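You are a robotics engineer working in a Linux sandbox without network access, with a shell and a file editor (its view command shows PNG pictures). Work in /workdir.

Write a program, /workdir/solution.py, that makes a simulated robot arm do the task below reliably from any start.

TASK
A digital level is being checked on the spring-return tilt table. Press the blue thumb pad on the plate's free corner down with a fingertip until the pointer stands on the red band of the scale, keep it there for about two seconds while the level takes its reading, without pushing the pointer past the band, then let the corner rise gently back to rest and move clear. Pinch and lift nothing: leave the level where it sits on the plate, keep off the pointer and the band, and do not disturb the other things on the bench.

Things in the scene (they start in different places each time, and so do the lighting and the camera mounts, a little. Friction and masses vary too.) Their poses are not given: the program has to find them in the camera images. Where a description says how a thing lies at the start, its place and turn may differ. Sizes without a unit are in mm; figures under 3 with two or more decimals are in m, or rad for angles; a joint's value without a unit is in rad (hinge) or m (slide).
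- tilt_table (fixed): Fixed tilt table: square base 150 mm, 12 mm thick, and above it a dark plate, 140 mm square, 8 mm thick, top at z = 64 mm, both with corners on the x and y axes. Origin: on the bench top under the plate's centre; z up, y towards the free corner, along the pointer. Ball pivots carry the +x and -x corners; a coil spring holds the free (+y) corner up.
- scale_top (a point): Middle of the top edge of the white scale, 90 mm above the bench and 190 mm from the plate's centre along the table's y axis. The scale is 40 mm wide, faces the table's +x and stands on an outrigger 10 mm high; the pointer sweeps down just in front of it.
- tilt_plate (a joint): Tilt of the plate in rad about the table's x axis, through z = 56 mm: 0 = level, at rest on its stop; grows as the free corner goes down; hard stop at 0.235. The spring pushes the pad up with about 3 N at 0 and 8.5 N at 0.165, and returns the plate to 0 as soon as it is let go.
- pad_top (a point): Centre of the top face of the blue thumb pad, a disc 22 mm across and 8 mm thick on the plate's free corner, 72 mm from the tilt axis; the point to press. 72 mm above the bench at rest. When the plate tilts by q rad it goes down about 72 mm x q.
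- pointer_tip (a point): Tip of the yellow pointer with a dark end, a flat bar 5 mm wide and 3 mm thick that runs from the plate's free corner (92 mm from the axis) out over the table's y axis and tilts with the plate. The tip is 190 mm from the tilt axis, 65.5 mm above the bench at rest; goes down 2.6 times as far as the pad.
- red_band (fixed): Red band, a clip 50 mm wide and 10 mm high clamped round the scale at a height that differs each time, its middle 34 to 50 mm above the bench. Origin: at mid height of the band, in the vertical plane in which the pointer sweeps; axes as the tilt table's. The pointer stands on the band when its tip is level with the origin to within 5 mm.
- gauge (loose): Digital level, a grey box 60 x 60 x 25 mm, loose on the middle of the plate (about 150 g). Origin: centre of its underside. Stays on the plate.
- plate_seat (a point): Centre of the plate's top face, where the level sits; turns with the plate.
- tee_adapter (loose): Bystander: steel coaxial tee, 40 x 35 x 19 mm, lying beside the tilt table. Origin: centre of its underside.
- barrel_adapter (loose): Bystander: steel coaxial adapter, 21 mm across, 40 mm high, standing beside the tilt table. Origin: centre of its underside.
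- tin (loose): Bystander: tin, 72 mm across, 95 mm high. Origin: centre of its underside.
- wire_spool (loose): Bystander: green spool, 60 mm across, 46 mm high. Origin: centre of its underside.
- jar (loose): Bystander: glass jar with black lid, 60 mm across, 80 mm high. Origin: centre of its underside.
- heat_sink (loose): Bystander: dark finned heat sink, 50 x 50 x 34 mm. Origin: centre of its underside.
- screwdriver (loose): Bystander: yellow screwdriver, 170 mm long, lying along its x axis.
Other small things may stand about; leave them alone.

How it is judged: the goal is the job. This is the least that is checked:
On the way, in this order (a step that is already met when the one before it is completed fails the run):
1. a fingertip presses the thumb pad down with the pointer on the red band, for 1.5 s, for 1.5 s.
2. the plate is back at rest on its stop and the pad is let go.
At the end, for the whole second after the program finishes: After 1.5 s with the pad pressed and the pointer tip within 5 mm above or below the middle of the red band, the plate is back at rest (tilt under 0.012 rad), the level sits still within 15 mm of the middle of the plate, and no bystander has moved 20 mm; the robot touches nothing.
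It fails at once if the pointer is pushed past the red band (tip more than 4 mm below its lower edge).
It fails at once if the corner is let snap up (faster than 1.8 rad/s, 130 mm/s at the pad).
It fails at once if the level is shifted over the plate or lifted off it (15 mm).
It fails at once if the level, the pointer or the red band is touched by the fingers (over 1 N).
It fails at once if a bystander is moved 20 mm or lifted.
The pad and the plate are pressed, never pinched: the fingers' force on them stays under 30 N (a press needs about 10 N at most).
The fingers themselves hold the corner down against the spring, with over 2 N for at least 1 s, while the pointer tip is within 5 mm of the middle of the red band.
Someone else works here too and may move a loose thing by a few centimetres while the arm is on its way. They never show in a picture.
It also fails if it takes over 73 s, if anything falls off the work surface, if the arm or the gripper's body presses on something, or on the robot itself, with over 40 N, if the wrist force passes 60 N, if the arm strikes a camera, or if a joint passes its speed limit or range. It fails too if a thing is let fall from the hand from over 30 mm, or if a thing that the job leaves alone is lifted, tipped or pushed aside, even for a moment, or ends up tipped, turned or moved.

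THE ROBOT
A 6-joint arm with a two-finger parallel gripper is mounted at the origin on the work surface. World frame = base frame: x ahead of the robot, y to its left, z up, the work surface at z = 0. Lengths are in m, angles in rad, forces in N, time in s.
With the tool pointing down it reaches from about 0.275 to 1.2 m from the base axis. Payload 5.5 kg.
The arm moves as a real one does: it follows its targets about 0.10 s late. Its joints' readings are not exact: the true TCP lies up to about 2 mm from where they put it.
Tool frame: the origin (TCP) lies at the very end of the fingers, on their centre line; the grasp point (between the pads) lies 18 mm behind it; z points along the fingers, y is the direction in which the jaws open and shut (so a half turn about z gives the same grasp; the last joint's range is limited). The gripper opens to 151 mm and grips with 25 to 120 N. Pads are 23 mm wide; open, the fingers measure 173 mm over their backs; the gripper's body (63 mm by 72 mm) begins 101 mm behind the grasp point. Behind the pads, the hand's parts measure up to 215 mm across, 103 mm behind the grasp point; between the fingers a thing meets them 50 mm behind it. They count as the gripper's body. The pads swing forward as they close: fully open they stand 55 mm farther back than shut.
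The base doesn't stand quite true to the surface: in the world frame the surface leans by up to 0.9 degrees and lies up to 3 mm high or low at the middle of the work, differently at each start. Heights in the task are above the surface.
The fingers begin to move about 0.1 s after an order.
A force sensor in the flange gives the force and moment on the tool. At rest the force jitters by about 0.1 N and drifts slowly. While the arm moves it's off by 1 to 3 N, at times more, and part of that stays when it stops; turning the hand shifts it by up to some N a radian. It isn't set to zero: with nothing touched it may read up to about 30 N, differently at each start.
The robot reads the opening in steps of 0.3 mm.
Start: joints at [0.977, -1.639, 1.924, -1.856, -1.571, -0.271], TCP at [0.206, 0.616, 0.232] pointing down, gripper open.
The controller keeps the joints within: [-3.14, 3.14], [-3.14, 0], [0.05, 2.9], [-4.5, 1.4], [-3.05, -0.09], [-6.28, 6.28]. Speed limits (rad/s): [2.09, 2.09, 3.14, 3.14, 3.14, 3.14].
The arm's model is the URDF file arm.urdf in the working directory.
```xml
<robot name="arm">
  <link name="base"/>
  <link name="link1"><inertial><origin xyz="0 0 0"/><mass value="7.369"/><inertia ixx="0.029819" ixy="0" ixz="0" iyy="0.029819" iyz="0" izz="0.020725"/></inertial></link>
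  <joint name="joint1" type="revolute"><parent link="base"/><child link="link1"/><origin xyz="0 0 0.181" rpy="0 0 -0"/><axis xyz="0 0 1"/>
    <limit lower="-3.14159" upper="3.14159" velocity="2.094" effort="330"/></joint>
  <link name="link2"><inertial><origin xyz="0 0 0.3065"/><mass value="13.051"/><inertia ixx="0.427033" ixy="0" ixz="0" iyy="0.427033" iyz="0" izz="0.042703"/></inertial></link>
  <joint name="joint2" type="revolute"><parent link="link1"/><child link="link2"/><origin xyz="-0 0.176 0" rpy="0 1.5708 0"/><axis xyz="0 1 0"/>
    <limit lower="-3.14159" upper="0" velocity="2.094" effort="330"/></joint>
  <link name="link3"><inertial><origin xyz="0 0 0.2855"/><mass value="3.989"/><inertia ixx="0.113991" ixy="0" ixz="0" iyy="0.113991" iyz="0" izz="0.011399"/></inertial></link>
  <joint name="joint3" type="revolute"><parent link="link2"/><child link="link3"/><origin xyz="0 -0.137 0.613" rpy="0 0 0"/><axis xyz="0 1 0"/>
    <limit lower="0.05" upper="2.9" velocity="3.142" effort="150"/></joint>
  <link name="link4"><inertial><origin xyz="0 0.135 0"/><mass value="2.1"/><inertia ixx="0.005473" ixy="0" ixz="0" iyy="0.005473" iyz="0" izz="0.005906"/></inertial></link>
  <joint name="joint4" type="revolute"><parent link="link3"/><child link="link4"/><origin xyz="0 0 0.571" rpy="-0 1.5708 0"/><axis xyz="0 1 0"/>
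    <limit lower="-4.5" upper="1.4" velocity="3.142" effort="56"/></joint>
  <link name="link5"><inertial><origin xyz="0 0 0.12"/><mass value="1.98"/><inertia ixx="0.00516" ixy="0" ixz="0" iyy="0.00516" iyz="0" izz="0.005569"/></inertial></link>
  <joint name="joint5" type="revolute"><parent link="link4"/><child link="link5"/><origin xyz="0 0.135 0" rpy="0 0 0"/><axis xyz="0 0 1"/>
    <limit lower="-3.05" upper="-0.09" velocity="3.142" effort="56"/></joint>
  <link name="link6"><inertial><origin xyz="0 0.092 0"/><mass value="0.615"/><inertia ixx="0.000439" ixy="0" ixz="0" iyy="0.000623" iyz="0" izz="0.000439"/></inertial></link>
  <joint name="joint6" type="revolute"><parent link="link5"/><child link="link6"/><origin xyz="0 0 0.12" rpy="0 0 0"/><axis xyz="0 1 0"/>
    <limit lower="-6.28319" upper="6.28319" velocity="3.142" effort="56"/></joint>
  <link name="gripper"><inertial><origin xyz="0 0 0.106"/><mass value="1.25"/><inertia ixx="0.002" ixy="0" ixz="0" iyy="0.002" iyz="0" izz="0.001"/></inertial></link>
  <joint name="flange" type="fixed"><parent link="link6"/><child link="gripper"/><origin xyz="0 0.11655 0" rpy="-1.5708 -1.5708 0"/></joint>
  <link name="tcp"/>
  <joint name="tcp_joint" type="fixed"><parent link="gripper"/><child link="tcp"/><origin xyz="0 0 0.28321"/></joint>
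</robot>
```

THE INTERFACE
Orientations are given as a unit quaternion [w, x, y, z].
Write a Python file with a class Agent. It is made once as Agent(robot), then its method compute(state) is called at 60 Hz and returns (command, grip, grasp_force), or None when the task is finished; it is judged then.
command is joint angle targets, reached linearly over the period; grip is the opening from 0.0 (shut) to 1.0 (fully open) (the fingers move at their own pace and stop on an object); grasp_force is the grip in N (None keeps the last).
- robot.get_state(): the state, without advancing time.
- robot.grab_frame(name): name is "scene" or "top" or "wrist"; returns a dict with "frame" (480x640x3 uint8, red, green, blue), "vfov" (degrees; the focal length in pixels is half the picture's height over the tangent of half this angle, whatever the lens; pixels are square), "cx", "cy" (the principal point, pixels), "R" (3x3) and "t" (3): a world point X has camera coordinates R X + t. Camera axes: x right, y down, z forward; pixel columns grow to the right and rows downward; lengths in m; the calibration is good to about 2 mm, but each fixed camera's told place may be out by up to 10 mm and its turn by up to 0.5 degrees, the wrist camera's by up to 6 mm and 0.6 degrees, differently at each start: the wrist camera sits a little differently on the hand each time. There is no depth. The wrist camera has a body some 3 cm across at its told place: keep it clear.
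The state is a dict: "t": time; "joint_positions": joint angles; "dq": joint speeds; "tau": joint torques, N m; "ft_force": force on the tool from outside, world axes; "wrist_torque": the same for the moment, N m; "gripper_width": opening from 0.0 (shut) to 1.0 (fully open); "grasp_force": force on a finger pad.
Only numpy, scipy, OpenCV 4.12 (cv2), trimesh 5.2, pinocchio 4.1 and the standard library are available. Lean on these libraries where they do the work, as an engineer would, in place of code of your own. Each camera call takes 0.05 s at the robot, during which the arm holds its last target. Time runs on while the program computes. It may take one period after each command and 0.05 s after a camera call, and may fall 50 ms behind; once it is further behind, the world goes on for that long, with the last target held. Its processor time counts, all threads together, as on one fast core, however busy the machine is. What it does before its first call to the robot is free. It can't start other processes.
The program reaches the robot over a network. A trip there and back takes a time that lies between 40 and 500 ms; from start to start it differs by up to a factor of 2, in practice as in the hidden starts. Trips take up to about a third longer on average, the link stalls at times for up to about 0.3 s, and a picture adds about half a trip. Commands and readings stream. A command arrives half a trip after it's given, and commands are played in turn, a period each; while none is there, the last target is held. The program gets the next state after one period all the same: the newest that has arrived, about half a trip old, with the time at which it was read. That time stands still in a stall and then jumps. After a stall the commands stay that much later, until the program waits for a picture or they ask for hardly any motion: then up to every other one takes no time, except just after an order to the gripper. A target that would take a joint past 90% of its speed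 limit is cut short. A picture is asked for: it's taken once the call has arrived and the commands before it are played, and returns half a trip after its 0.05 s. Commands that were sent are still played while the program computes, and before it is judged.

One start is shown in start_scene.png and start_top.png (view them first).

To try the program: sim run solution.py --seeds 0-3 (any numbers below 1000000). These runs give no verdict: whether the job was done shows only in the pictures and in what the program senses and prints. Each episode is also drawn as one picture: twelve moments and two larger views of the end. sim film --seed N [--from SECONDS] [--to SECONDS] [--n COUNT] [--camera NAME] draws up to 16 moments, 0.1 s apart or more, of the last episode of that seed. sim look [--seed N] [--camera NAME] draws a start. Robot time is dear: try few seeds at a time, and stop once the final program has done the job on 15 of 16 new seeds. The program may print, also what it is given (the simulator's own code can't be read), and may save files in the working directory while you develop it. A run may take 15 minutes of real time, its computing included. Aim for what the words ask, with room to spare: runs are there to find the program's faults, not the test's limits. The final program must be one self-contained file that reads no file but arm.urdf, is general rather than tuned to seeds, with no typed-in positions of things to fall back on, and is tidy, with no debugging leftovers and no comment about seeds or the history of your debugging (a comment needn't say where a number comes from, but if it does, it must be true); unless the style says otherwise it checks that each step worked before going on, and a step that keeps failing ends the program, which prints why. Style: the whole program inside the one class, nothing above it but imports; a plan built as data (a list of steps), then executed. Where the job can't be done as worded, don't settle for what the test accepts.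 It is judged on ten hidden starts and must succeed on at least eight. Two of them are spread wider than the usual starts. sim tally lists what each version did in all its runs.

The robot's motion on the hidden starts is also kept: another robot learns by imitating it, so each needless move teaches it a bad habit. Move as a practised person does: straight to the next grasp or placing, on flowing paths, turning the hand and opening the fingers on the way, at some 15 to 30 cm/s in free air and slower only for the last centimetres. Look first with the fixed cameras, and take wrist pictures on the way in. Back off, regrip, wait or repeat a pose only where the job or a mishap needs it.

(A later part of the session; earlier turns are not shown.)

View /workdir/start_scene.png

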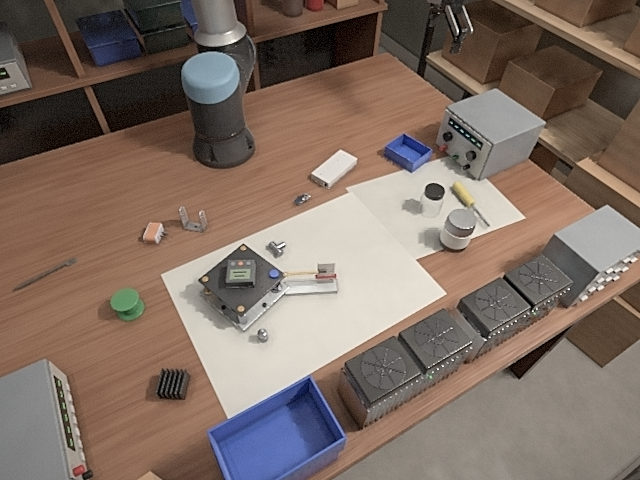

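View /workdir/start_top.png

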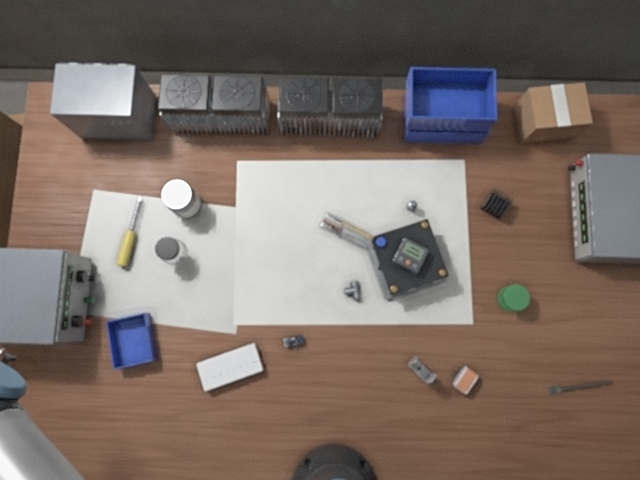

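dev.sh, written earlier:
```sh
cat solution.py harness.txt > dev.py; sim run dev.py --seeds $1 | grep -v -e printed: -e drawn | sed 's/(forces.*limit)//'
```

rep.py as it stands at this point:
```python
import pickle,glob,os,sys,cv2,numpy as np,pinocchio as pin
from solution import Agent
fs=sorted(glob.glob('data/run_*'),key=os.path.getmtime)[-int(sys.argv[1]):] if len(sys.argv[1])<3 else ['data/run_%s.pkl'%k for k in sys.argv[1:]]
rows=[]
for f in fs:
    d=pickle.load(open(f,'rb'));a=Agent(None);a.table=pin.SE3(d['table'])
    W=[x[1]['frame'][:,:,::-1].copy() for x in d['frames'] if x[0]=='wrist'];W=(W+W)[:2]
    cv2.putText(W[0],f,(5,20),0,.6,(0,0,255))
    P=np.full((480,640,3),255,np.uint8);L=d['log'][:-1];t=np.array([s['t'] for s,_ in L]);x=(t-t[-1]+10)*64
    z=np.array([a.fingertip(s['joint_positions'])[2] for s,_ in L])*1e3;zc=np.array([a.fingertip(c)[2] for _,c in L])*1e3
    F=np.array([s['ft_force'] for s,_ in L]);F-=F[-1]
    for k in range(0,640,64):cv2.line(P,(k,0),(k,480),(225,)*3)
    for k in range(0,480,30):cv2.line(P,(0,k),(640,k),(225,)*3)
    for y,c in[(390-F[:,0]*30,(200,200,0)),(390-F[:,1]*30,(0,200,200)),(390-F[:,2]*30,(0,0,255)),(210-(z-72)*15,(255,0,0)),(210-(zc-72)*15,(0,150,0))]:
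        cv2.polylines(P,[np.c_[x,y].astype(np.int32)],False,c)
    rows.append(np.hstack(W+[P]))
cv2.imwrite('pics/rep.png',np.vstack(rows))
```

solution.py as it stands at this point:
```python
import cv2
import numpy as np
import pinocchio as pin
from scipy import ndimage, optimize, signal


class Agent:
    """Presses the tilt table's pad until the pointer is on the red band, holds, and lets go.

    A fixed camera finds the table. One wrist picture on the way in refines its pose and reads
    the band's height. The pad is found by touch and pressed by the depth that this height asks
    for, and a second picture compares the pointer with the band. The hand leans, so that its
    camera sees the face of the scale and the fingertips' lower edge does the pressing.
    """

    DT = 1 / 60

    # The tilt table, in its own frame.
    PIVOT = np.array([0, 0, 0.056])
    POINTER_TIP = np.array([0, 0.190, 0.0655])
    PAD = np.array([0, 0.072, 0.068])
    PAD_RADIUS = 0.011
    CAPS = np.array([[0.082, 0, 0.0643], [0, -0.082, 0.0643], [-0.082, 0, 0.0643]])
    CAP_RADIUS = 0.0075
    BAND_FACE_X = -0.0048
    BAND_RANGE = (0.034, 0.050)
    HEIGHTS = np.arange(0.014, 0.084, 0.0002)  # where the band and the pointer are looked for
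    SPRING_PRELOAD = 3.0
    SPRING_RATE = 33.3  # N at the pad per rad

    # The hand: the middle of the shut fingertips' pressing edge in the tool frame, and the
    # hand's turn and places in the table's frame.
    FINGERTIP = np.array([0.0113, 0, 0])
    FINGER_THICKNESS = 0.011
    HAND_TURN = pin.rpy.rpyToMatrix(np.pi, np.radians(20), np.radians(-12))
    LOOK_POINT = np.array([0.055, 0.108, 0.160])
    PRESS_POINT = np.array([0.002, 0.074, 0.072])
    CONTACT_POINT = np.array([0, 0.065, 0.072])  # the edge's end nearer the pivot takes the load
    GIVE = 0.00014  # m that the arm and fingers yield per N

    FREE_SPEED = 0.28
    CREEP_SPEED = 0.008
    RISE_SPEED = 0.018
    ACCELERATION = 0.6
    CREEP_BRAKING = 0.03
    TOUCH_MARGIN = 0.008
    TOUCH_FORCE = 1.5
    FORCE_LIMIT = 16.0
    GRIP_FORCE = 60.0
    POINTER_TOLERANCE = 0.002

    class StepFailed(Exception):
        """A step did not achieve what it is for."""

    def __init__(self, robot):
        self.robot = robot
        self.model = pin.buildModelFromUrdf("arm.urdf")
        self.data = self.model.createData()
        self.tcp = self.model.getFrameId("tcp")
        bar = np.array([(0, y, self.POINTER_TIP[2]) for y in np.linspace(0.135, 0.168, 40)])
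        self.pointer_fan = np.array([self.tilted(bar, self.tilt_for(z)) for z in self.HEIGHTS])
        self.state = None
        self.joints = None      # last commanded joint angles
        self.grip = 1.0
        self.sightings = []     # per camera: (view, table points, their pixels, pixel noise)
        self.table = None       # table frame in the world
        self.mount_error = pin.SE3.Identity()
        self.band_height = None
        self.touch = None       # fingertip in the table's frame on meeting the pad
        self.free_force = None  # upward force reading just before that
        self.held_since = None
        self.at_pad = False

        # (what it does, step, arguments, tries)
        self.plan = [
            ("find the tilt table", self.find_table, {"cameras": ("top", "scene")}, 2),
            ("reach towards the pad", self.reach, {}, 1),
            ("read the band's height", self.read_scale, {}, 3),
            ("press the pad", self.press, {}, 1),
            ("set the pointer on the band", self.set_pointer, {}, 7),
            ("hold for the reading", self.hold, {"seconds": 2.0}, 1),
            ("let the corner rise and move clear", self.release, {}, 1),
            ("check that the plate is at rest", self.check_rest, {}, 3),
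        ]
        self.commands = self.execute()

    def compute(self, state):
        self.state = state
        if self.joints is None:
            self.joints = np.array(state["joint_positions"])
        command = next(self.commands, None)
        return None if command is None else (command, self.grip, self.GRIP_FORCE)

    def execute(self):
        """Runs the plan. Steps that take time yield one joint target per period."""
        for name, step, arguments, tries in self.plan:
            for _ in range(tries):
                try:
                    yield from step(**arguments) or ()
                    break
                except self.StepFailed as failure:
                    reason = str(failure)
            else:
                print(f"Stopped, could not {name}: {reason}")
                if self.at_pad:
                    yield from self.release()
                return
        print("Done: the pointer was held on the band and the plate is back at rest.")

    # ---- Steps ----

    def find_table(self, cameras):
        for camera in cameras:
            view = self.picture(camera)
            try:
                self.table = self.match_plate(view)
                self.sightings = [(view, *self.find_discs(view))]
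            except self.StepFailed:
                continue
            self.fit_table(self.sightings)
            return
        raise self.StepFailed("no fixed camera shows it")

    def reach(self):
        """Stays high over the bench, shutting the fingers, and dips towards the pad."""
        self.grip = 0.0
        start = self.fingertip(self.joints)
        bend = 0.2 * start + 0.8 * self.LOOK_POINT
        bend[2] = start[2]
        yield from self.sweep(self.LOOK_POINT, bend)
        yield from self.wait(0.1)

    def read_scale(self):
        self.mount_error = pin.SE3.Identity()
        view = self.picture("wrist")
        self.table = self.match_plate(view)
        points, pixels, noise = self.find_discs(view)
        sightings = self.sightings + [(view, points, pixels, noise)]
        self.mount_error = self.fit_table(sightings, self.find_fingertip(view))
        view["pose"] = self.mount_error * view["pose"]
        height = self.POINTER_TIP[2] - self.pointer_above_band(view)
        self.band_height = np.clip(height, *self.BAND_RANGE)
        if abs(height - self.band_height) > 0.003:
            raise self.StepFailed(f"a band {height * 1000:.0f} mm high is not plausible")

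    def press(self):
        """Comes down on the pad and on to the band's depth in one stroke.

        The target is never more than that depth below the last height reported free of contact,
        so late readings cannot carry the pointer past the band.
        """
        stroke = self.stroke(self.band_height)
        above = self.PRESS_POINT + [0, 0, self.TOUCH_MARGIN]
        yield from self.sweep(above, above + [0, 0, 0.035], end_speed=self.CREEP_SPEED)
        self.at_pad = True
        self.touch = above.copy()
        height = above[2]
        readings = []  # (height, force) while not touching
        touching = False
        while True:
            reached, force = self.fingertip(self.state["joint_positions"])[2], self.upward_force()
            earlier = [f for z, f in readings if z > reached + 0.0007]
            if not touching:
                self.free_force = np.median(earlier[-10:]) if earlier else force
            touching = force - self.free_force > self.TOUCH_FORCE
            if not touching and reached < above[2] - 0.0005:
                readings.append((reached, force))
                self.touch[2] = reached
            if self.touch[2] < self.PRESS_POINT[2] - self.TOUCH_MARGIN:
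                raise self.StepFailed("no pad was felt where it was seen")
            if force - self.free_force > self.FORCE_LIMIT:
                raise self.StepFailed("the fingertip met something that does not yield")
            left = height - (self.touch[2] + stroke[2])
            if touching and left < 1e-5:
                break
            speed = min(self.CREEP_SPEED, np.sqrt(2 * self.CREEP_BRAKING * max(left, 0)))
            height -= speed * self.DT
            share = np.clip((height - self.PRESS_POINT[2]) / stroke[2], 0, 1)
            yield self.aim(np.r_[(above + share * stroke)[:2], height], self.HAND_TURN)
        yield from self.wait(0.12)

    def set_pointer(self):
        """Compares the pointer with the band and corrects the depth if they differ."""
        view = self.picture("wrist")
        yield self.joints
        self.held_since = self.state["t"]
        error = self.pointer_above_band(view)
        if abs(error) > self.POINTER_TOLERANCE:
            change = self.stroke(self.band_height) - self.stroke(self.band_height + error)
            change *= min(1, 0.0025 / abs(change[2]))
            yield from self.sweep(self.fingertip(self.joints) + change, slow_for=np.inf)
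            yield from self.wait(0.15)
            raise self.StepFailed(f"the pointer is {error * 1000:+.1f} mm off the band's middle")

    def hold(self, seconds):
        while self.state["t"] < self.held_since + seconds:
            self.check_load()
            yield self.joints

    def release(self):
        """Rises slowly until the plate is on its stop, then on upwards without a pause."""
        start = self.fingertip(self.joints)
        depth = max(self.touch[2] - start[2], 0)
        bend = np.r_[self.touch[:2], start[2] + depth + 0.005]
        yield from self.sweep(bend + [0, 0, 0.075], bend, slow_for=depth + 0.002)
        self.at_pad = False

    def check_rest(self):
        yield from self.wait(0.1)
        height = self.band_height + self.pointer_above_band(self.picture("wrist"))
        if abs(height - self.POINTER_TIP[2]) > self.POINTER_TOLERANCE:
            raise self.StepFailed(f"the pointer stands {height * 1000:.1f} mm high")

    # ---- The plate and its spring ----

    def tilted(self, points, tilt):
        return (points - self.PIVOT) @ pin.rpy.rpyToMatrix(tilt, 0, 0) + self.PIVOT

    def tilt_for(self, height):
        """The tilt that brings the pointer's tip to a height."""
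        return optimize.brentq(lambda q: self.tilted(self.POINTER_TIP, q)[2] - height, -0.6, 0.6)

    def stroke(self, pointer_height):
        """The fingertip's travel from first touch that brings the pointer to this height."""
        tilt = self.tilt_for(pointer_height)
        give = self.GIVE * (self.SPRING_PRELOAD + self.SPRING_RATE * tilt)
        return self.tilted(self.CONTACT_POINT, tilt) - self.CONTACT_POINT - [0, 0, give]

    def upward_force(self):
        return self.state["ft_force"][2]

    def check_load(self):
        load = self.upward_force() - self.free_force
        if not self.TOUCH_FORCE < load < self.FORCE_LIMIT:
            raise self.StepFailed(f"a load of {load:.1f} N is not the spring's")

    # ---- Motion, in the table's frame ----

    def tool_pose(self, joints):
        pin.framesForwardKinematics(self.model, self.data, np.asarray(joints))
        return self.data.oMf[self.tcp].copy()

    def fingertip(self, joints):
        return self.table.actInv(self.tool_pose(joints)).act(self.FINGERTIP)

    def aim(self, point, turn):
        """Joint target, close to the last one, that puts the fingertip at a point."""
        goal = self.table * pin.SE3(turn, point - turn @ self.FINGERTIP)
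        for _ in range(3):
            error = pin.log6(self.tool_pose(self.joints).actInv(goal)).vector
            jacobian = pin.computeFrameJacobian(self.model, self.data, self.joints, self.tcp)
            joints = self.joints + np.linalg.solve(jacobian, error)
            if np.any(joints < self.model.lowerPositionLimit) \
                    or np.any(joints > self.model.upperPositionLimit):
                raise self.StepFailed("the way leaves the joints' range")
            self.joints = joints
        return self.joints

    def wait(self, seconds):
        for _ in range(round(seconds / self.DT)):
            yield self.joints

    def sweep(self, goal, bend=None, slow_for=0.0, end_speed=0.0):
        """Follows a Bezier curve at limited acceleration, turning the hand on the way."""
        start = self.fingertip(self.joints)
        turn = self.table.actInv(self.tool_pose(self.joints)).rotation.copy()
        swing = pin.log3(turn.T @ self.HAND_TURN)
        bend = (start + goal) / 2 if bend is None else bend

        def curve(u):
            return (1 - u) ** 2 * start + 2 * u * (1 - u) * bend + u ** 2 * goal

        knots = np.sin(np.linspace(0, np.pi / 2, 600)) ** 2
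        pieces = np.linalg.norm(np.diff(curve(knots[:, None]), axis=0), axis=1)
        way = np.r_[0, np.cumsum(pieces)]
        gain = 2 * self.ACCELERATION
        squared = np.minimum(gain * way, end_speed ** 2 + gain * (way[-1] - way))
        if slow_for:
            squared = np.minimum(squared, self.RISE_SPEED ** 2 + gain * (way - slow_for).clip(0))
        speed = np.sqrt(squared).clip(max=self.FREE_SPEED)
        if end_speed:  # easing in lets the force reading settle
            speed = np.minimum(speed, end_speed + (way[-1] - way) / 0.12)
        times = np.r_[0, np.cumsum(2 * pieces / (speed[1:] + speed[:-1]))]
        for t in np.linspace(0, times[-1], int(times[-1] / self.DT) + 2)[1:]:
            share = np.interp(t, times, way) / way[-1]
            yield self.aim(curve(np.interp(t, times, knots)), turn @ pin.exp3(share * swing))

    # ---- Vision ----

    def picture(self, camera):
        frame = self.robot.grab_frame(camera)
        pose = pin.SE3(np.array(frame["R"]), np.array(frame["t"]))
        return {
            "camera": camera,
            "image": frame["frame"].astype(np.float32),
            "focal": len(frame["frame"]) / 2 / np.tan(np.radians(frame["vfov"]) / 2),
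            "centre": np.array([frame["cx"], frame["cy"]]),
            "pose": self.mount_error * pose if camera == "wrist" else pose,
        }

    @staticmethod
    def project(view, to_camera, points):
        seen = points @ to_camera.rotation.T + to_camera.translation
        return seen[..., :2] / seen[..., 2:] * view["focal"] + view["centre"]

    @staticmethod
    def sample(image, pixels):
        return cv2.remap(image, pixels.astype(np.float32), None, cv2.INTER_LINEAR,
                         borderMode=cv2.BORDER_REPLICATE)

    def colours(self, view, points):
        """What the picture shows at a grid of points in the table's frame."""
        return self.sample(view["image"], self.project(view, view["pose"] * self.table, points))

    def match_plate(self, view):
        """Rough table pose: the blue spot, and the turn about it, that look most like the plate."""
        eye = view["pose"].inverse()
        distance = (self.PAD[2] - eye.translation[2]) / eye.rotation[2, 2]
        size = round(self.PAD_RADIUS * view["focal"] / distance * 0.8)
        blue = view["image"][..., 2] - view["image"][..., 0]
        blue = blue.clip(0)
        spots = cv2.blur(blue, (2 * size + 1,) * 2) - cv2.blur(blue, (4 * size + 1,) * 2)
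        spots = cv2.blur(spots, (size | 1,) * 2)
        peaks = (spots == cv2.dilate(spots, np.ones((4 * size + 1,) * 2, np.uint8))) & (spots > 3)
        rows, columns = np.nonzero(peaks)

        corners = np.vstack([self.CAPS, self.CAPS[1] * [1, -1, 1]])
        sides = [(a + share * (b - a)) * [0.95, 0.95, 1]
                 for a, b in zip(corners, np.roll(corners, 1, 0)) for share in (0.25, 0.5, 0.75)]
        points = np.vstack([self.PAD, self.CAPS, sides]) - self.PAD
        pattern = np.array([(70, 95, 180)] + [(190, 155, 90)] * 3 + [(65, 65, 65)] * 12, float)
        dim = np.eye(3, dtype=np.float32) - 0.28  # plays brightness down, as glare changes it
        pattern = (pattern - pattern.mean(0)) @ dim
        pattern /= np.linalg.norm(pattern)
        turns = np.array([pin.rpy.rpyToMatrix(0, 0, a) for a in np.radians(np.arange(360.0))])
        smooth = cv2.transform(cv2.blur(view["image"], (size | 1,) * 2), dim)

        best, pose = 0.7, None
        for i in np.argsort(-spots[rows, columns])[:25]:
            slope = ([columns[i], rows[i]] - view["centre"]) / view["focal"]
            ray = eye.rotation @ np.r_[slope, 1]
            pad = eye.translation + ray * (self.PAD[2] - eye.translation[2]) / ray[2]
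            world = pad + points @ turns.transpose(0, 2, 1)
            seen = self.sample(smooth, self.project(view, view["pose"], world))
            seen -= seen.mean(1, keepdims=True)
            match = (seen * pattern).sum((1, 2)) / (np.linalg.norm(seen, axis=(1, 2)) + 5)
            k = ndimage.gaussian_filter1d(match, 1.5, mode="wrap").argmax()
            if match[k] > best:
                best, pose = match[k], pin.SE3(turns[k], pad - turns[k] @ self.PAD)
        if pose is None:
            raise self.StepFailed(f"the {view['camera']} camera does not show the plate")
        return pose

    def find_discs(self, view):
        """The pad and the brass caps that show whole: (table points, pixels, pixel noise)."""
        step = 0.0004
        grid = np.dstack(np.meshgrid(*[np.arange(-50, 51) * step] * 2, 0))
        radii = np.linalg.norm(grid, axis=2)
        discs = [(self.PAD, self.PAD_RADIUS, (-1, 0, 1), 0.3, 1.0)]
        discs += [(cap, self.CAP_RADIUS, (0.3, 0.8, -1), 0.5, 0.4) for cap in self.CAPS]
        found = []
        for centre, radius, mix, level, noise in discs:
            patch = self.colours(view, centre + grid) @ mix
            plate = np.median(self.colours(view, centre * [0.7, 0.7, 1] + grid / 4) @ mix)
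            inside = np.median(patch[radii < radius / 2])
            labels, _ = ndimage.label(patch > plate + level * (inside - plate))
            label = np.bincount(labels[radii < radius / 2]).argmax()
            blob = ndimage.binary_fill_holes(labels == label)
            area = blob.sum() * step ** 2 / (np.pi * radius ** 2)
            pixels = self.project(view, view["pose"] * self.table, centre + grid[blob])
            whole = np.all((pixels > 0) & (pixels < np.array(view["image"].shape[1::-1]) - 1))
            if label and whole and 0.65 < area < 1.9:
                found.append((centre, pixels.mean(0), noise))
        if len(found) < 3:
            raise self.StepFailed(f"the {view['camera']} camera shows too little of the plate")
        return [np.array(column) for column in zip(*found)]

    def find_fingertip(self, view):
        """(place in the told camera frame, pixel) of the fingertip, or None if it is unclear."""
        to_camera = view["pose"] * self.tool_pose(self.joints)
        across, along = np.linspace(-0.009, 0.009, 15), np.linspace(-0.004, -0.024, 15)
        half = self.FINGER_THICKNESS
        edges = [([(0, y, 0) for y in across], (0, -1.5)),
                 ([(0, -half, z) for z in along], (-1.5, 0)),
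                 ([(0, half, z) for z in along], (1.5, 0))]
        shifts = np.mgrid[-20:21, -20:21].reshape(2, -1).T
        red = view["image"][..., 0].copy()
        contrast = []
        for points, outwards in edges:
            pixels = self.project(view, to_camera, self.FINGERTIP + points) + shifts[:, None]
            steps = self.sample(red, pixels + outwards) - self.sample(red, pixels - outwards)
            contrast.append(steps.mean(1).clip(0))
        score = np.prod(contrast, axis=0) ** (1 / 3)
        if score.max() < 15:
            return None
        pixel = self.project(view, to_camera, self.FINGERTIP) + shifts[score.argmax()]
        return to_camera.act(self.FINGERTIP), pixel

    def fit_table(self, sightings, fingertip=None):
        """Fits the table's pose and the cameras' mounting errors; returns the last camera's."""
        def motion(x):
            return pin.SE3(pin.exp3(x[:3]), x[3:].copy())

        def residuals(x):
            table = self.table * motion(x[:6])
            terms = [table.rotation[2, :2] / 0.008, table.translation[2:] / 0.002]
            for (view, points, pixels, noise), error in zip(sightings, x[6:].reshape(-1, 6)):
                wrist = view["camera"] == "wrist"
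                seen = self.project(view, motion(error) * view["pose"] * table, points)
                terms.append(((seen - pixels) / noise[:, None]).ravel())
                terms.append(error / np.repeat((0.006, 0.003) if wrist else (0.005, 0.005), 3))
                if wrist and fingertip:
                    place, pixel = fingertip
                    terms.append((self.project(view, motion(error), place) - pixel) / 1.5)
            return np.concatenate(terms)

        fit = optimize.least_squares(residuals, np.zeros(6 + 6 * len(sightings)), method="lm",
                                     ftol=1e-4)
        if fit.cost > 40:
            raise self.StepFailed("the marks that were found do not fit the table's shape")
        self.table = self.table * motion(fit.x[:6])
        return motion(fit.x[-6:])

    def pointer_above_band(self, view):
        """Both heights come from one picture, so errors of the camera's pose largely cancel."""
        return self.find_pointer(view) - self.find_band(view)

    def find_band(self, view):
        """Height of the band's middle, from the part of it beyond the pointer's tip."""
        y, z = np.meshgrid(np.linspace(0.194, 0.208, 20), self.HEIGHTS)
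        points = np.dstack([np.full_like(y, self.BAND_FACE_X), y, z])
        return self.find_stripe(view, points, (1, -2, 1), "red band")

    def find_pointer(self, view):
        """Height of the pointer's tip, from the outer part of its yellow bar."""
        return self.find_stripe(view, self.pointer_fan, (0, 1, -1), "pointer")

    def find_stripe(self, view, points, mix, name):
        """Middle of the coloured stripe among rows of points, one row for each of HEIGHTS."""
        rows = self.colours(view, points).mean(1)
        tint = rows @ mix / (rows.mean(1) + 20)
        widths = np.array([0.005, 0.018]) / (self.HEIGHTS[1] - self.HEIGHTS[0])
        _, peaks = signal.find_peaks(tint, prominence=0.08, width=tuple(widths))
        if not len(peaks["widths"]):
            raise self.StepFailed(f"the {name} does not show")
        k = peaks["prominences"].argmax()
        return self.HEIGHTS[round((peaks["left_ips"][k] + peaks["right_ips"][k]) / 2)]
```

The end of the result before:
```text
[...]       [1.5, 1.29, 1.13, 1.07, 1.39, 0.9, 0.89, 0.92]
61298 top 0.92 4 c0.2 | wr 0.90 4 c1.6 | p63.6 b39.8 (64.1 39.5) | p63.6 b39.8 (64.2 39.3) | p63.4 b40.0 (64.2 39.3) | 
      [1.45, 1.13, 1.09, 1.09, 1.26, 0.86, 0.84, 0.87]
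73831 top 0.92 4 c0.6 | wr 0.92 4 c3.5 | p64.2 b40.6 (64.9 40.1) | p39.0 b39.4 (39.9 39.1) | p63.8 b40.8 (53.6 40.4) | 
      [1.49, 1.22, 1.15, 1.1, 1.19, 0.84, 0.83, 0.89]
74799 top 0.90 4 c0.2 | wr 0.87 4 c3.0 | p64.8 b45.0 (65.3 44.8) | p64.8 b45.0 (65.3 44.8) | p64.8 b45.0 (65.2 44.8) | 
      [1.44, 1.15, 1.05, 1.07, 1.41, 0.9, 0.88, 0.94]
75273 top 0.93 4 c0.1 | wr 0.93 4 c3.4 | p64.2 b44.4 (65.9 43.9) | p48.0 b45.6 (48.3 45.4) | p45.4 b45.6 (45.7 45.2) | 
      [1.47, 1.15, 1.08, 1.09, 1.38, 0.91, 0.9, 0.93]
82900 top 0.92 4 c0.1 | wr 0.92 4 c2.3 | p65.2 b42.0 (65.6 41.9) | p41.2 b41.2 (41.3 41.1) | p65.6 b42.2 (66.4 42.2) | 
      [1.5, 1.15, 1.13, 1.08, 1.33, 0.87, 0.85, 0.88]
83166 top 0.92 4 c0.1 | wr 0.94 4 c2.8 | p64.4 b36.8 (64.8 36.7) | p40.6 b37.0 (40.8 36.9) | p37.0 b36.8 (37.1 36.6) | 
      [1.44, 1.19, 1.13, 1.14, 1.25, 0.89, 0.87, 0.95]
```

```bash
cd /workdir; python3 - <<'E'
s=open('solution.py').read()
def rep(a,b):
    global s
    assert s.count(a)==1,a
    s=s.replace(a,b)
i=s.index("            plate = np.median(self.colours");j=s.index("        if len(found) < 3")
s=s[:i]+'''            rim = radius + 0.004
            core, ring = radii < radius, (radii >= radius) & (radii < rim)
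            response = cv2.filter2D(patch, -1, core / core.sum() - ring / ring.sum())
            near = radii < 0.008
            apart = np.linalg.norm(grid - grid[near][response[near].argmax()], axis=2)
            inside = np.median(patch[apart < radius / 2])
            plate = np.median(self.colours(view, centre * [0.7, 0.7, 1] + grid / 4) @ mix)
            blob = (apart < rim) & (patch > plate + level * (inside - plate))
            blob = ndimage.binary_fill_holes(blob)
            area = blob.sum() * step ** 2 / (np.pi * radius ** 2)
            pixels = self.project(view, view["pose"] * self.table, centre + grid[blob])
            whole = np.all((pixels > 0) & (pixels < np.array(view["image"].shape[1::-1]) - 1))
            if whole and inside > plate + 10 and 0.65 < area < 1.8:
                found.append((centre, pixels.mean(0), noise))
'''+s[j:]
rep("CAP_RADIUS = 0.0075","CAP_RADIUS = 0.007")
rep("(rows.mean(1) + 20)","(rows.mean(1) + 60)")
rep("prominence=0.08","prominence=0.06")
open('solution.py','w').write(s)
E
sed -i 's/if label and whole/if whole and/g' off2.py; python3 off2.py && sh dev.sh 5-12
```

```text
scene 0.87 [1.38, 1.06, 1.01, 1.14]
scene 0.88 [1.54, 1.18, 1.2, 1.26]
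scene 0.88 [1.59, 1.15, 1.12, 1.53]
scene 0.90 [1.46, 1.1, 1.14, 1.29]
scene 0.85 [1.36, 1.09, 1.11, 1.67]
scene 0.86 [1.58, 1.24, 1.43, 1.67]
scene 0.90 [1.45, 1.1, 1.09, 1.53]
scene 0.90 [1.49, 1.25, 1.32, 1.67]

43026 top 0.91 4 c0.5 | wr 0.91 4 c5.8 | p63.8 b46.6 (64.5 46.2) | p49.4 b47.0 (49.9 46.9) | p46.8 b47.0 (47.3 46.7) | 
      [1.46, 1.31, 1.25, 1.25, 1.15, 1.01, 1.0, 1.05]
46105 top 0.93 4 c0.2 | wr 0.88 4 c2.3 | p63.6 b45.6 (64.1 45.4) | p46.2 b45.6 (46.4 45.3) | p64.2 b46.6 (64.7 46.2) | 
      [1.42, 1.24, 1.22, 1.22, 1.19, 0.97, 0.96, 0.97]
51276 top 0.93 4 c0.4 | wr 0.91 4 c2.5 | p65.4 b34.4 (65.5 34.2) | p34.4 b34.2 (34.1 34.1) | p66.4 b35.0 (66.3 35.0) | 
      [1.5, 1.37, 1.24, 1.22, 1.38, 1.04, 1.02, 1.05]
61298 top 0.92 4 c0.2 | wr 0.90 4 c1.6 | p63.6 b39.8 (64.0 39.5) | p63.6 b39.8 (64.2 39.3) | p63.6 b39.8 (64.2 39.3) | 
      [1.45, 1.26, 1.23, 1.22, 1.26, 0.99, 0.96, 1.0]
73831 top 0.92 4 c0.6 | wr 0.92 4 c3.5 | p64.4 b40.6 (65.1 40.2) | p39.4 b39.6 (40.0 39.2) | p64.0 b40.8 (53.7 40.5) | 
      [1.49, 1.3, 1.25, 1.25, 1.19, 0.97, 0.94, 1.0]
74799 top 0.90 4 c0.2 | wr 0.87 4 c2.9 | p65.0 b45.0 (65.3 44.9) | p65.0 b45.0 (65.3 44.8) | p65.0 b45.0 (65.3 44.8) | 
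      [1.44, 1.28, 1.2, 1.22, 1.41, 1.03, 1.02, 1.04]
75273 top 0.93 4 c0.1 | wr 0.93 4 c3.5 | p64.6 b44.2 (65.8 43.7) | p47.8 b45.4 (48.1 45.2) | p45.2 b45.2 (45.5 45.0) | 
      [1.47, 1.3, 1.21, 1.24, 1.36, 1.05, 1.03, 1.07]
82900 top 0.92 4 c0.1 | wr 0.92 4 c2.3 | p65.2 b41.8 (65.5 41.8) | p41.2 b41.0 (41.2 41.1) | p65.4 b42.2 (66.4 42.0) | 
      [1.5, 1.3, 1.29, 1.22, 1.33, 1.01, 0.97, 1.01]
83166 top 0.92 4 c0.2 | wr 0.94 4 c2.8 | p64.4 b36.6 (64.8 36.6) | p40.6 b36.8 (40.8 36.9) | p37.0 b36.6 (37.1 36.6) | 
      [1.44, 1.34, 1.29, 1.27, 1.25, 1.02, 1.0, 1.09]
seed 5: ran (13.49 s)
  peaks : {'wrist_N': 7.63, 'joint_speed': 0.26}
    Done: the pointer was held on the band and the plate is back at rest.
    73831 tip [274. 236.] p64.2/b40.4 p40.4/b39.4 p63.8/b40.4 touch 70.8 pics 4
seed 6: ran (13.54 s)
  peaks : {'wrist_N': 6.82, 'joint_speed': 0.26}
    Done: the pointer was held on the band and the plate is back at rest.
    74799 tip [273. 248.] p65.0/b45.0 p47.0/b45.8 p66.0/b46.0 touch 71.2 pics 4
seed 7: ran (13.45 s)
  peaks : {'wrist_N': 8.86, 'joint_speed': 0.28}
    Done: the pointer was held on the band and the plate is back at rest.
    51276 tip [267. 248.] p65.4/b34.2 p34.8/b34.2 p66.2/b35.0 touch 72.4 pics 4
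seed 8: ran (13.65 s)
  peaks : {'wrist_N': 8.03, 'joint_speed': 0.26}
    Done: the pointer was held on the band and the plate is back at rest.
    61298 tip [266. 248.] p63.6/b39.8 p40.2/b39.8 p64.0/b40.2 touch 71.2 pics 4
seed 9: ran (12.64 s)
  peaks : {'wrist_N': 6.87, 'joint_speed': 0.25}
    Done: the pointer was held on the band and the plate is back at rest.
    21666 tip [275. 245.] p64.0/b47.0 p49.0/b48.4 p65.6/b48.4 touch 70.1 pics 4
seed 10: ran (14.14 s)
  peaks : {'wrist_N': 6.91, 'joint_speed': 0.27}
    Done: the pointer was held on the band and the plate is back at rest.
    64937 tip [263. 250.] p63.0/b45.0 p48.4/b45.8 p45.6/b45.6 p65.0/b46.4 touch 72.3 pics 5
seed 11: ran (13.87 s)
  peaks : {'wrist_N': 8.56, 'joint_speed': 0.28}
    Done: the pointer was held on the band and the plate is back at rest.
    32539 tip [277. 253.] p63.6/b33.8 p34.8/b33.6 p64.6/b35.0 touch 71.4 pics 4
seed 12: ran (12.12 s)
  peaks : {'wrist_N': 6.53, 'joint_speed': 0.26}
    Done: the pointer was held on the band and the plate is back at rest.
    95509 tip [268. 243.] p65.2/b45.0 p46.0/b44.4 p65.0/b45.2 touch 71.7 pics 4
8 run
```

```bash
cd /workdir; sed -i 's/GIVE = 0.00014/GIVE = 0.00018/' solution.py; mkdir -p data/old; mv data/run_* data/old/; sh dev.sh 100-107
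cat > stats.py <<'E'
import pickle,glob,numpy as np,pinocchio as pin
from solution import Agent
for f in sorted(glob.glob('data/run_*')):
    d=pickle.load(open(f,'rb'));a=Agent(None);a.table=pin.SE3(d['table'])
    if d['touch'] is None: continue
    S=list({s['t']:s for s,_ in d['log']}.values());t=np.array([s['t'] for s in S]);P=np.array([a.fingertip(s['joint_positions']) for s in S])*1e3;z=P[:,2]
    v=(z[3:]-z[:-3])/(t[3:]-t[:-3]);low=z[:-3]<d['touch'][2]*1e3;F=np.array([s['ft_force'][2] for s in S])-d['free']
    sp=np.linalg.norm(P[6:]-P[:-6],axis=1)/(t[6:]-t[:-6])
    print(f[9:-4],'still %.2fs in-band %.2fs rise %.0f mm/s load %.1f vmax %.0f endz %.0f yaw %.0f'%(np.ptp(t[z<z.min()+.2]),np.ptp(t[z<z.min()+1.7]),v[low].max(),np.median(F[z<z.min()+.2]),sp.max(),z[-1],np.degrees(pin.rpy.matrixToRpy(a.table.rotation)[2])),a.table.translation.round(2))
E
python3 stats.py; python3 rep.py 4; cp $(ls -t pics/film_*_100.png|head -1) pics/f.png
```

View /workdir/pics/rep.png

View /workdir/pics/f.png

```text
seed 100: ran (13.12 s)
  peaks : {'wrist_N': 6.68, 'joint_speed': 0.28}
    Done: the pointer was held on the band and the plate is back at rest.
    96593 tip [270. 252.] p63.2/b45.2 p46.8/b46.2 p65.0/b46.8 touch 71.1 pics 4
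seed 101: ran (12.84 s)
  peaks : {'wrist_N': 6.71, 'joint_speed': 0.28}
    Done: the pointer was held on the band and the plate is back at rest.
    84757 tip [271. 252.] p64.4/b47.2 p47.0/b47.0 p65.0/b47.6 touch 70.6 pics 4
seed 102: ran (12.62 s)
  peaks : {'wrist_N': 6.17, 'joint_speed': 0.26}
    Done: the pointer was held on the band and the plate is back at rest.
    70415 tip [270. 238.] p64.4/b48.0 p48.2/b47.4 p65.2/b48.8 touch 72.0 pics 4
seed 103: ran (13.61 s)
  peaks : {'wrist_N': 8.21, 'joint_speed': 0.24}
    Done: the pointer was held on the band and the plate is back at rest.
    37626 tip [277. 249.] p64.2/b38.0 p37.8/b37.4 p64.0/b38.2 touch 70.6 pics 4
seed 104: ran (12.62 s)
  peaks : {'wrist_N': 6.83, 'joint_speed': 0.27}
    Done: the pointer was held on the band and the plate is back at rest.
    26989 tip [267. 251.] p64.0/b45.2 p46.0/b45.6 p64.6/b46.0 touch 71.2 pics 4
seed 105: ran (12.47 s)
  peaks : {'wrist_N': 6.65, 'joint_speed': 0.26}
    Done: the pointer was held on the band and the plate is back at rest.
    38689 tip [281. 244.] p65.0/b48.2 p50.6/b50.0 p67.6/b50.0 touch 73.3 pics 4
seed 106: ran (13.44 s)
  peaks : {'wrist_N': 8.19, 'joint_speed': 0.25}
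    Done: the pointer was held on the band and the plate is back at rest.
    95497 tip [270. 244.] p65.2/b38.8 p39.0/b39.4 p65.2/b39.6 touch 71.0 pics 4
seed 107: ran (12.51 s)
  peaks : {'wrist_N': 7.8, 'joint_speed': 0.26}
    Done: the pointer was held on the band and the plate is back at rest.
    18024 tip [273. 244.] p64.8/b40.8 p42.8/b42.2 p66.0/b42.0 touch 72.7 pics 4
8 run
18024 still 2.31s in-band 2.86s rise 18 mm/s load 7.6 vmax 280 endz 133 yaw 14 [ 0.51 -0.02 -0.  ]
26989 still 2.32s in-band 2.93s rise 18 mm/s load 6.5 vmax 279 endz 134 yaw -21 [ 0.55 -0.06 -0.  ]
37626 still 2.37s in-band 2.45s rise 18 mm/s load 7.7 vmax 280 endz 126 yaw 21 [ 0.65 -0.06 -0.  ]
38689 still 2.38s in-band 2.49s rise 18 mm/s load 6.1 vmax 279 endz 127 yaw 1 [ 0.52 -0.06  0.  ]
70415 still 2.43s in-band 2.54s rise 18 mm/s load 5.8 vmax 279 endz 115 yaw -11 [ 0.53  0.05 -0.  ]
84757 still 2.34s in-band 2.98s rise 18 mm/s load 6.2 vmax 280 endz 127 yaw 6 [ 0.5  -0.15 -0.  ]
95497 still 2.32s in-band 2.88s rise 18 mm/s load 7.8 vmax 279 endz 132 yaw -2 [ 0.65 -0.06  0.  ]
96593 still 2.32s in-band 2.90s rise 18 mm/s load 6.0 vmax 280 endz 129 yaw -26 [ 0.56 -0.14 -0.  ]
```

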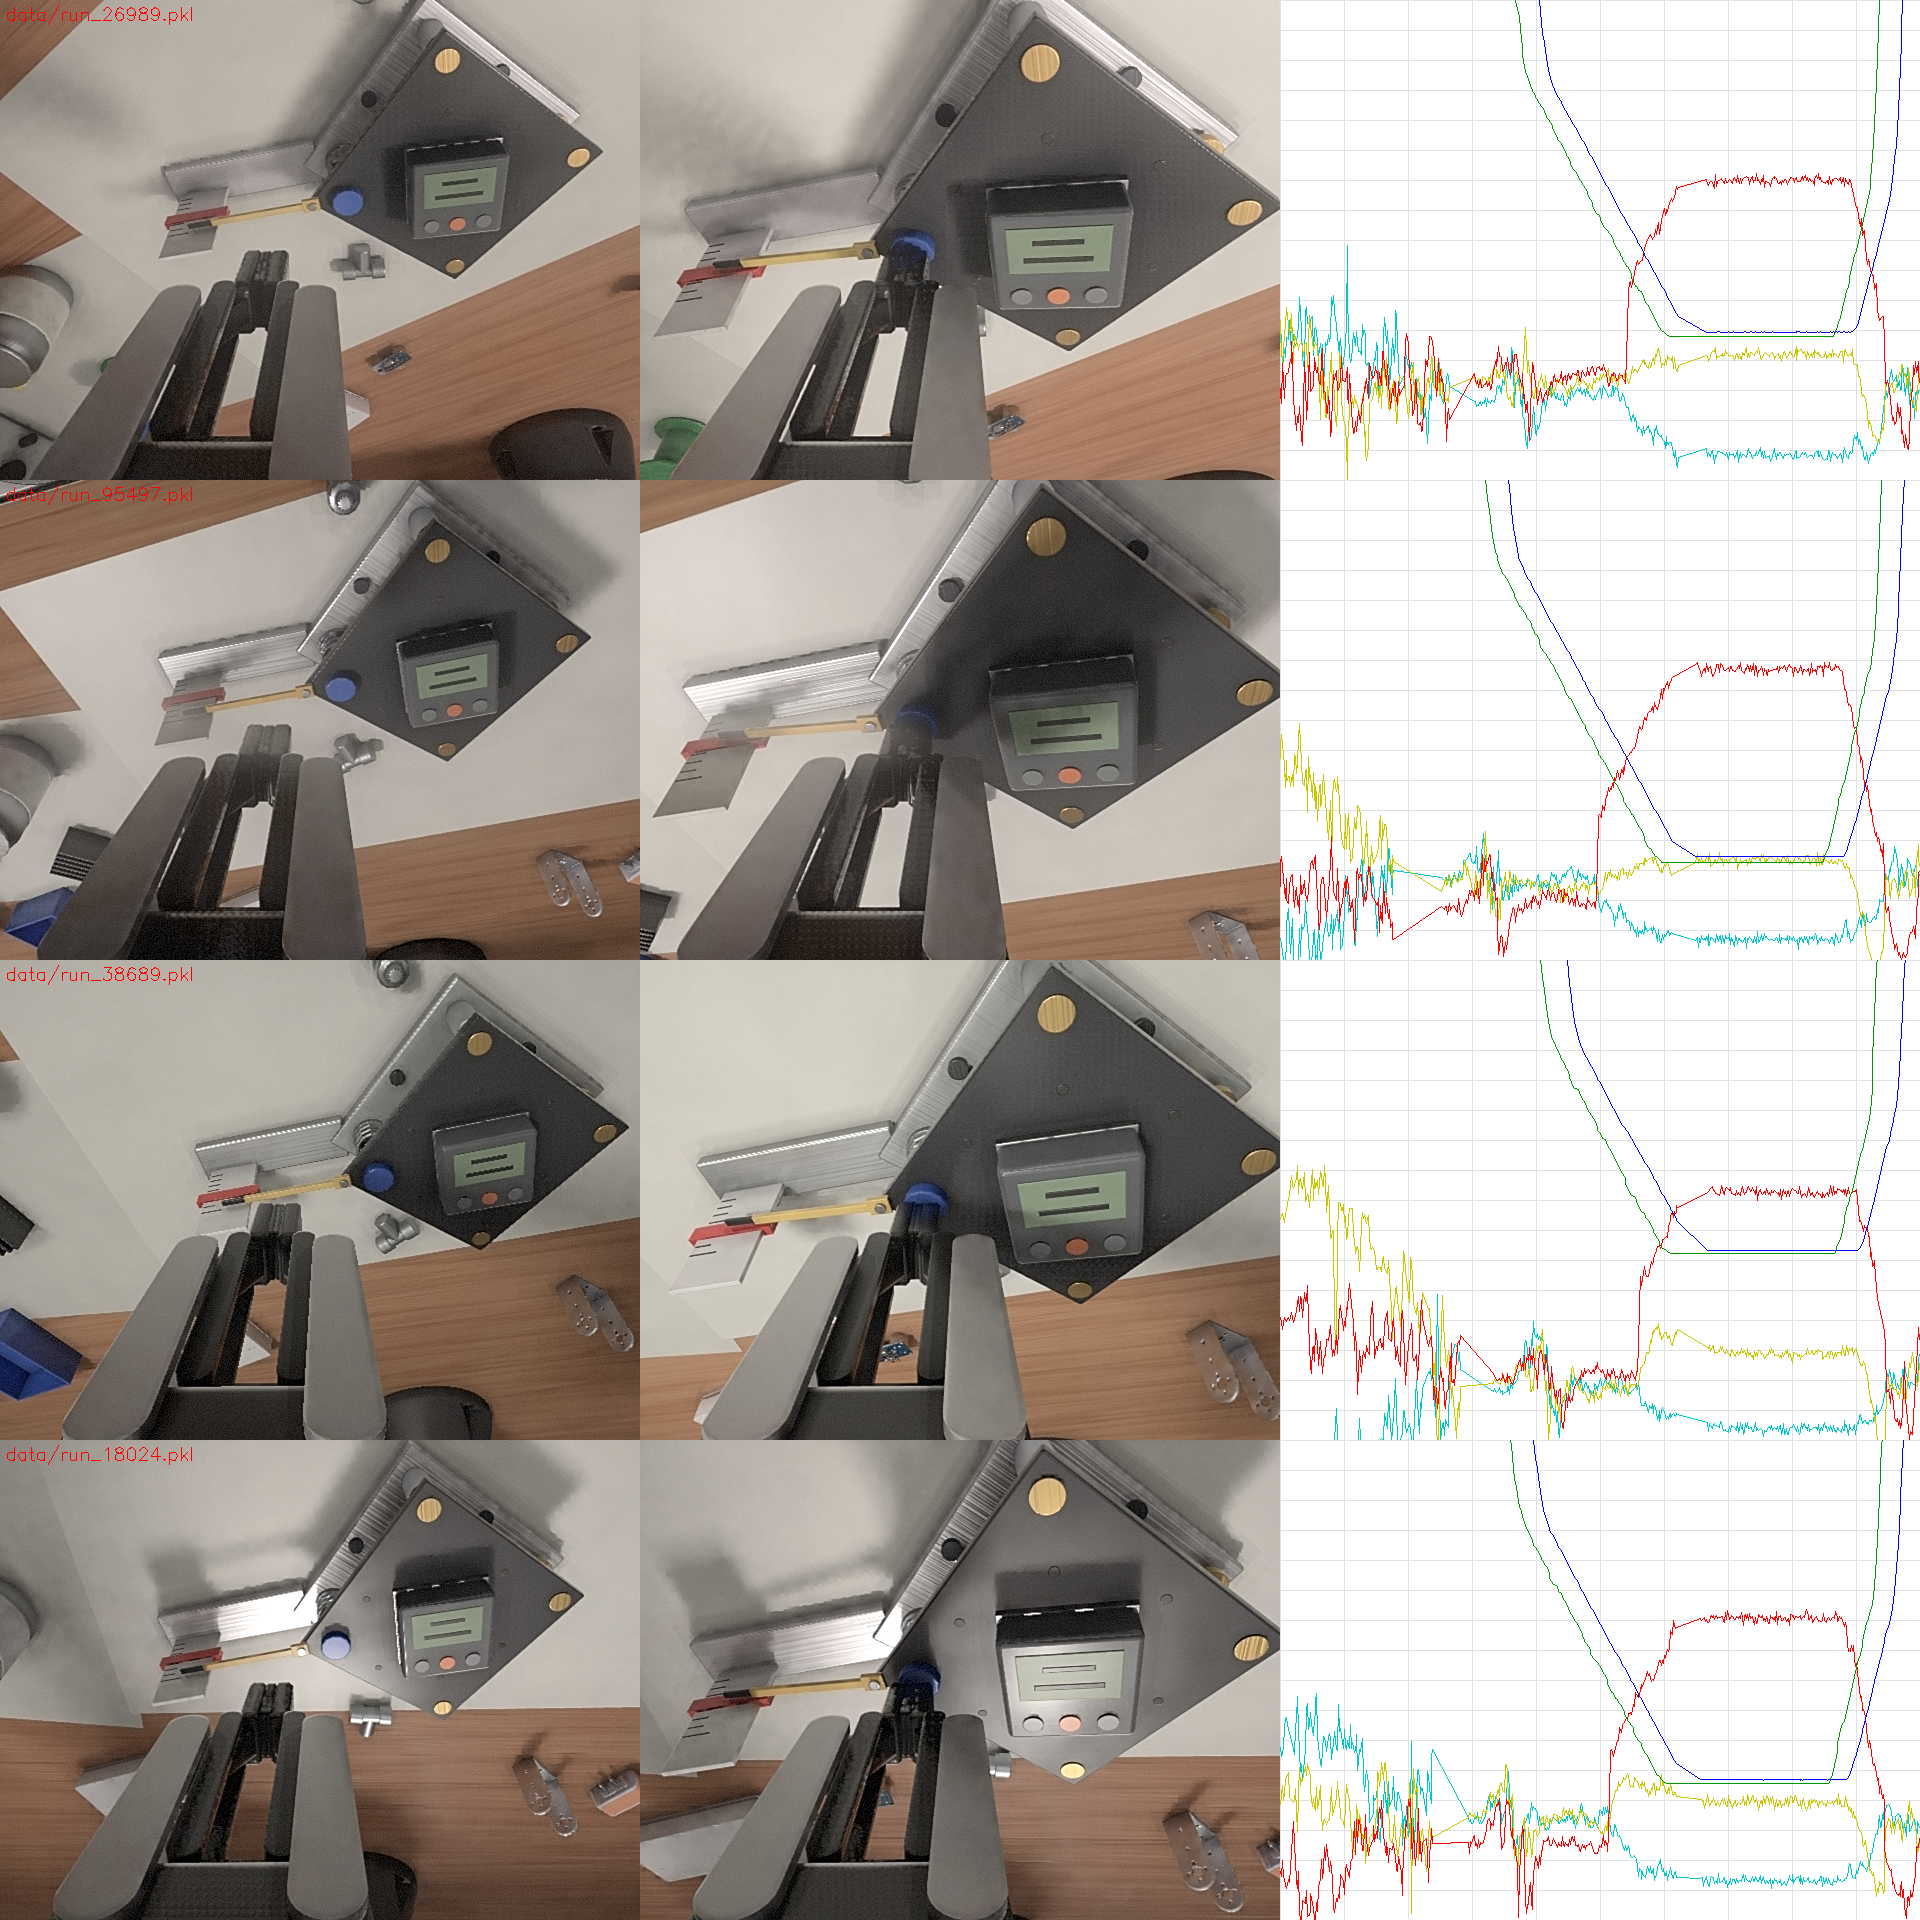

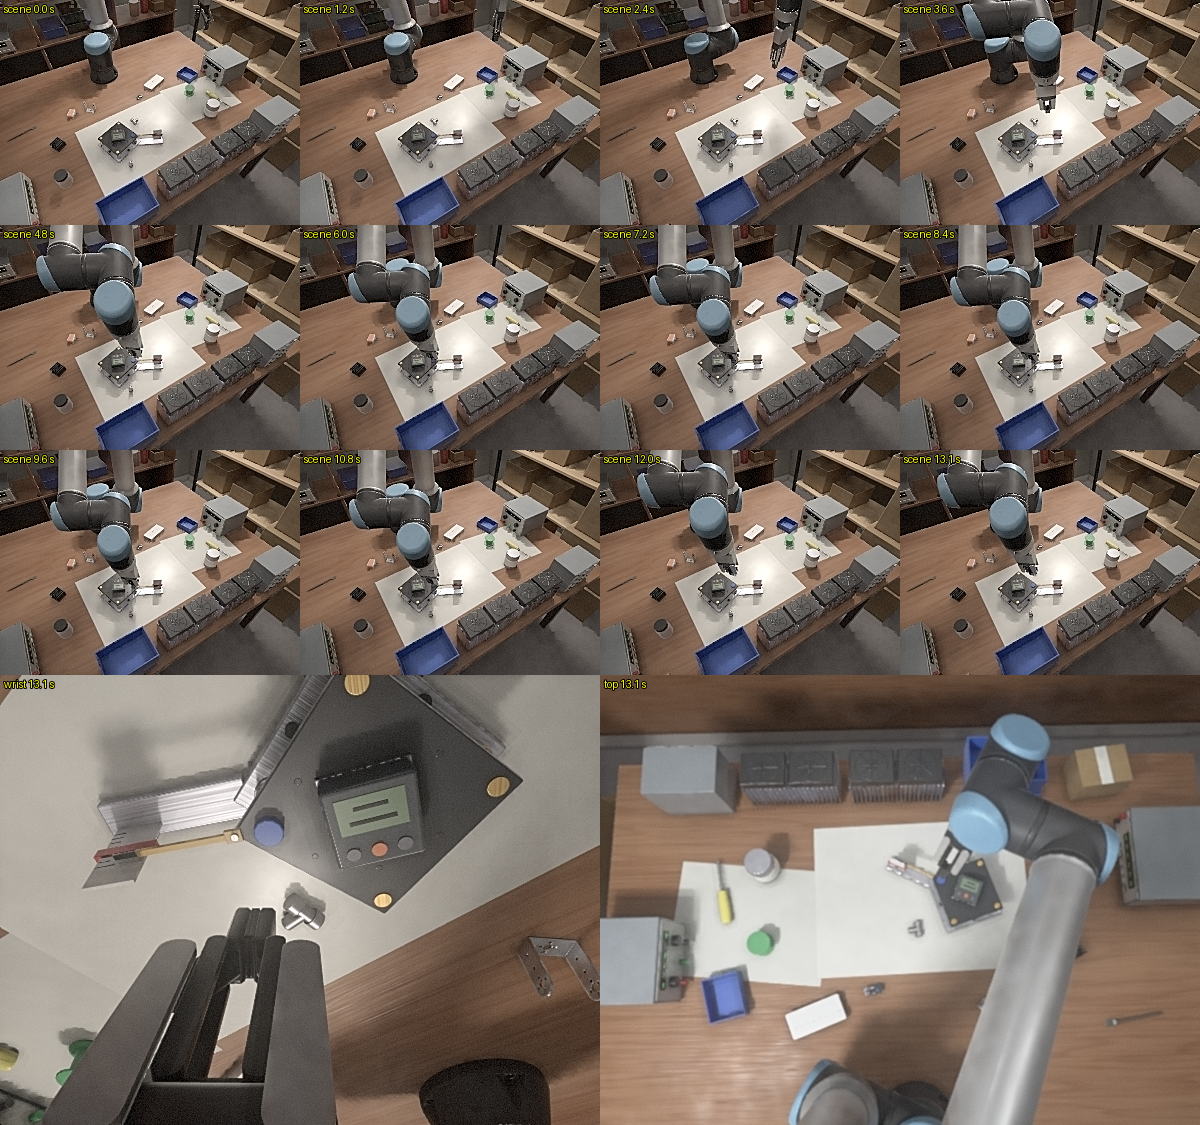

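```bash
cd /workdir; python3 - <<'E'
s=open('solution.py').read()
def rep(a,b):
    global s
    assert s.count(a)==1,a
    s=s.replace(a,b)
rep('''    def read_scale(self):
''','''    def read_scale(self):
        """Refines the table's pose and reads the band. A further try looks from another spot."""
        if self.looked:
            yield from self.sweep(self.fingertip(self.joints) + self.LOOK_SHIFT)
            yield from self.wait(0.1)
        self.looked = True
''')
rep("    PRESS_POINT = np","    LOOK_SHIFT = np.array([0.010, 0.020, 0.040])  # moves glare off a mark\n    PRESS_POINT = np")
rep("        self.band_height = None\n","        self.looked = False\n        self.band_height = None\n")
rep('''        blue = view["image"][..., 2] - view["image"][..., 0]
        blue = blue.clip(0)
''','''        blue = (view["image"][..., 2] - view["image"][..., 0]).clip(0)
''')
open('solution.py','w').write(s)
E
cat > level.py <<'E'
import pickle,glob,numpy as np,pinocchio as pin,cv2
from solution import Agent
class R:
    def grab_frame(s,n): return s.f
r=R();T=[]
for f in sorted(glob.glob('data/run_*')):
    d=pickle.load(open(f,'rb'));a=Agent(r);a.table=pin.SE3(d['table']);a.mount_error=pin.SE3(d['mount'])
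    g=np.dstack(np.meshgrid(*[np.arange(-60,61)*.0005]*2,.089));P=[]
    for x in(d['frames'][1],d['frames'][-1]):
        r.f=x[1];P.append((a.colours(a.picture('wrist'),g)@(-1,1,0)).astype(np.float32))
    c,W=cv2.findTransformECC(P[0],P[1],np.eye(2,3,dtype=np.float32),cv2.MOTION_EUCLIDEAN)
    print(f[9:-4],'level shift mm',((W@[60,60,1]-60)/2).round(1),'turn deg %.1f'%np.degrees(W[1,0]))
E
python3 level.py
cat > kin.py <<'E'
import numpy as np,pinocchio as pin,itertools
from solution import Agent
a=Agent(None);w=0;c=9
for x,y,yaw in itertools.product((.38,.72),(-.3,.2),(-55,0,55)):
    a.joints=np.array([0.977,-1.639,1.924,-1.856,-1.571,-0.271]);a.table=pin.SE3(pin.rpy.rpyToMatrix(0,0,np.radians(yaw)),np.array([x,y,0]))
    Q=np.array(list(a.reach())+list(a.sweep(a.PRESS_POINT)));w=max(w,(abs(np.diff(Q,axis=0))*60/a.model.velocityLimit).max())
    for q in Q[::5]:
        a.tool_pose(q);c=min(c,*[np.linalg.norm(m.translation-[1.07,-.29,.84]) for m in a.data.oMi])
print('speed share',w,'nearest joint to scene camera',c)
E
python3 kin.py
cat solution.py harness.txt > dev.py; cat >> dev.py <<'E'
    def match_plate(s,v):
        if len(s.frames) in (1,3,4): raise s.StepFailed('forced')
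        return Base.match_plate(s,v)
E
sim run dev.py --seeds 107
```

```text
18024 level shift mm [-0.4  0.1] turn deg -0.2
26989 level shift mm [-0.3  0.2] turn deg -0.1
37626 level shift mm [ 0.1 -0.1] turn deg -0.0
38689 level shift mm [-1.   0.2] turn deg -0.2
70415 level shift mm [-0.2  0.2] turn deg -0.1
84757 level shift mm [-0.2  0.3] turn deg 0.0
95497 level shift mm [ 0.1 -0.3] turn deg -0.5
96593 level shift mm [-0.7  0. ] turn deg -0.1
speed share 0.36861301051596757 nearest joint to scene camera 0.3534204527375681
seed 107: ran (15.23 s)
  peaks (forces smoothed over 0.04 s; joint_speed as a share of its limit): {'wrist_N': 7.46, 'joint_speed': 0.26}
  printed:
    Done: the pointer was held on the band and the plate is back at rest.
    18024 tip [274. 243.] p64.4/b40.6 p44.6/b43.4 p67.8/b43.6 touch 72.6 pics 7
seed 107 drawn, picture: /workdir/pics/film_37_107.png
1 run
```

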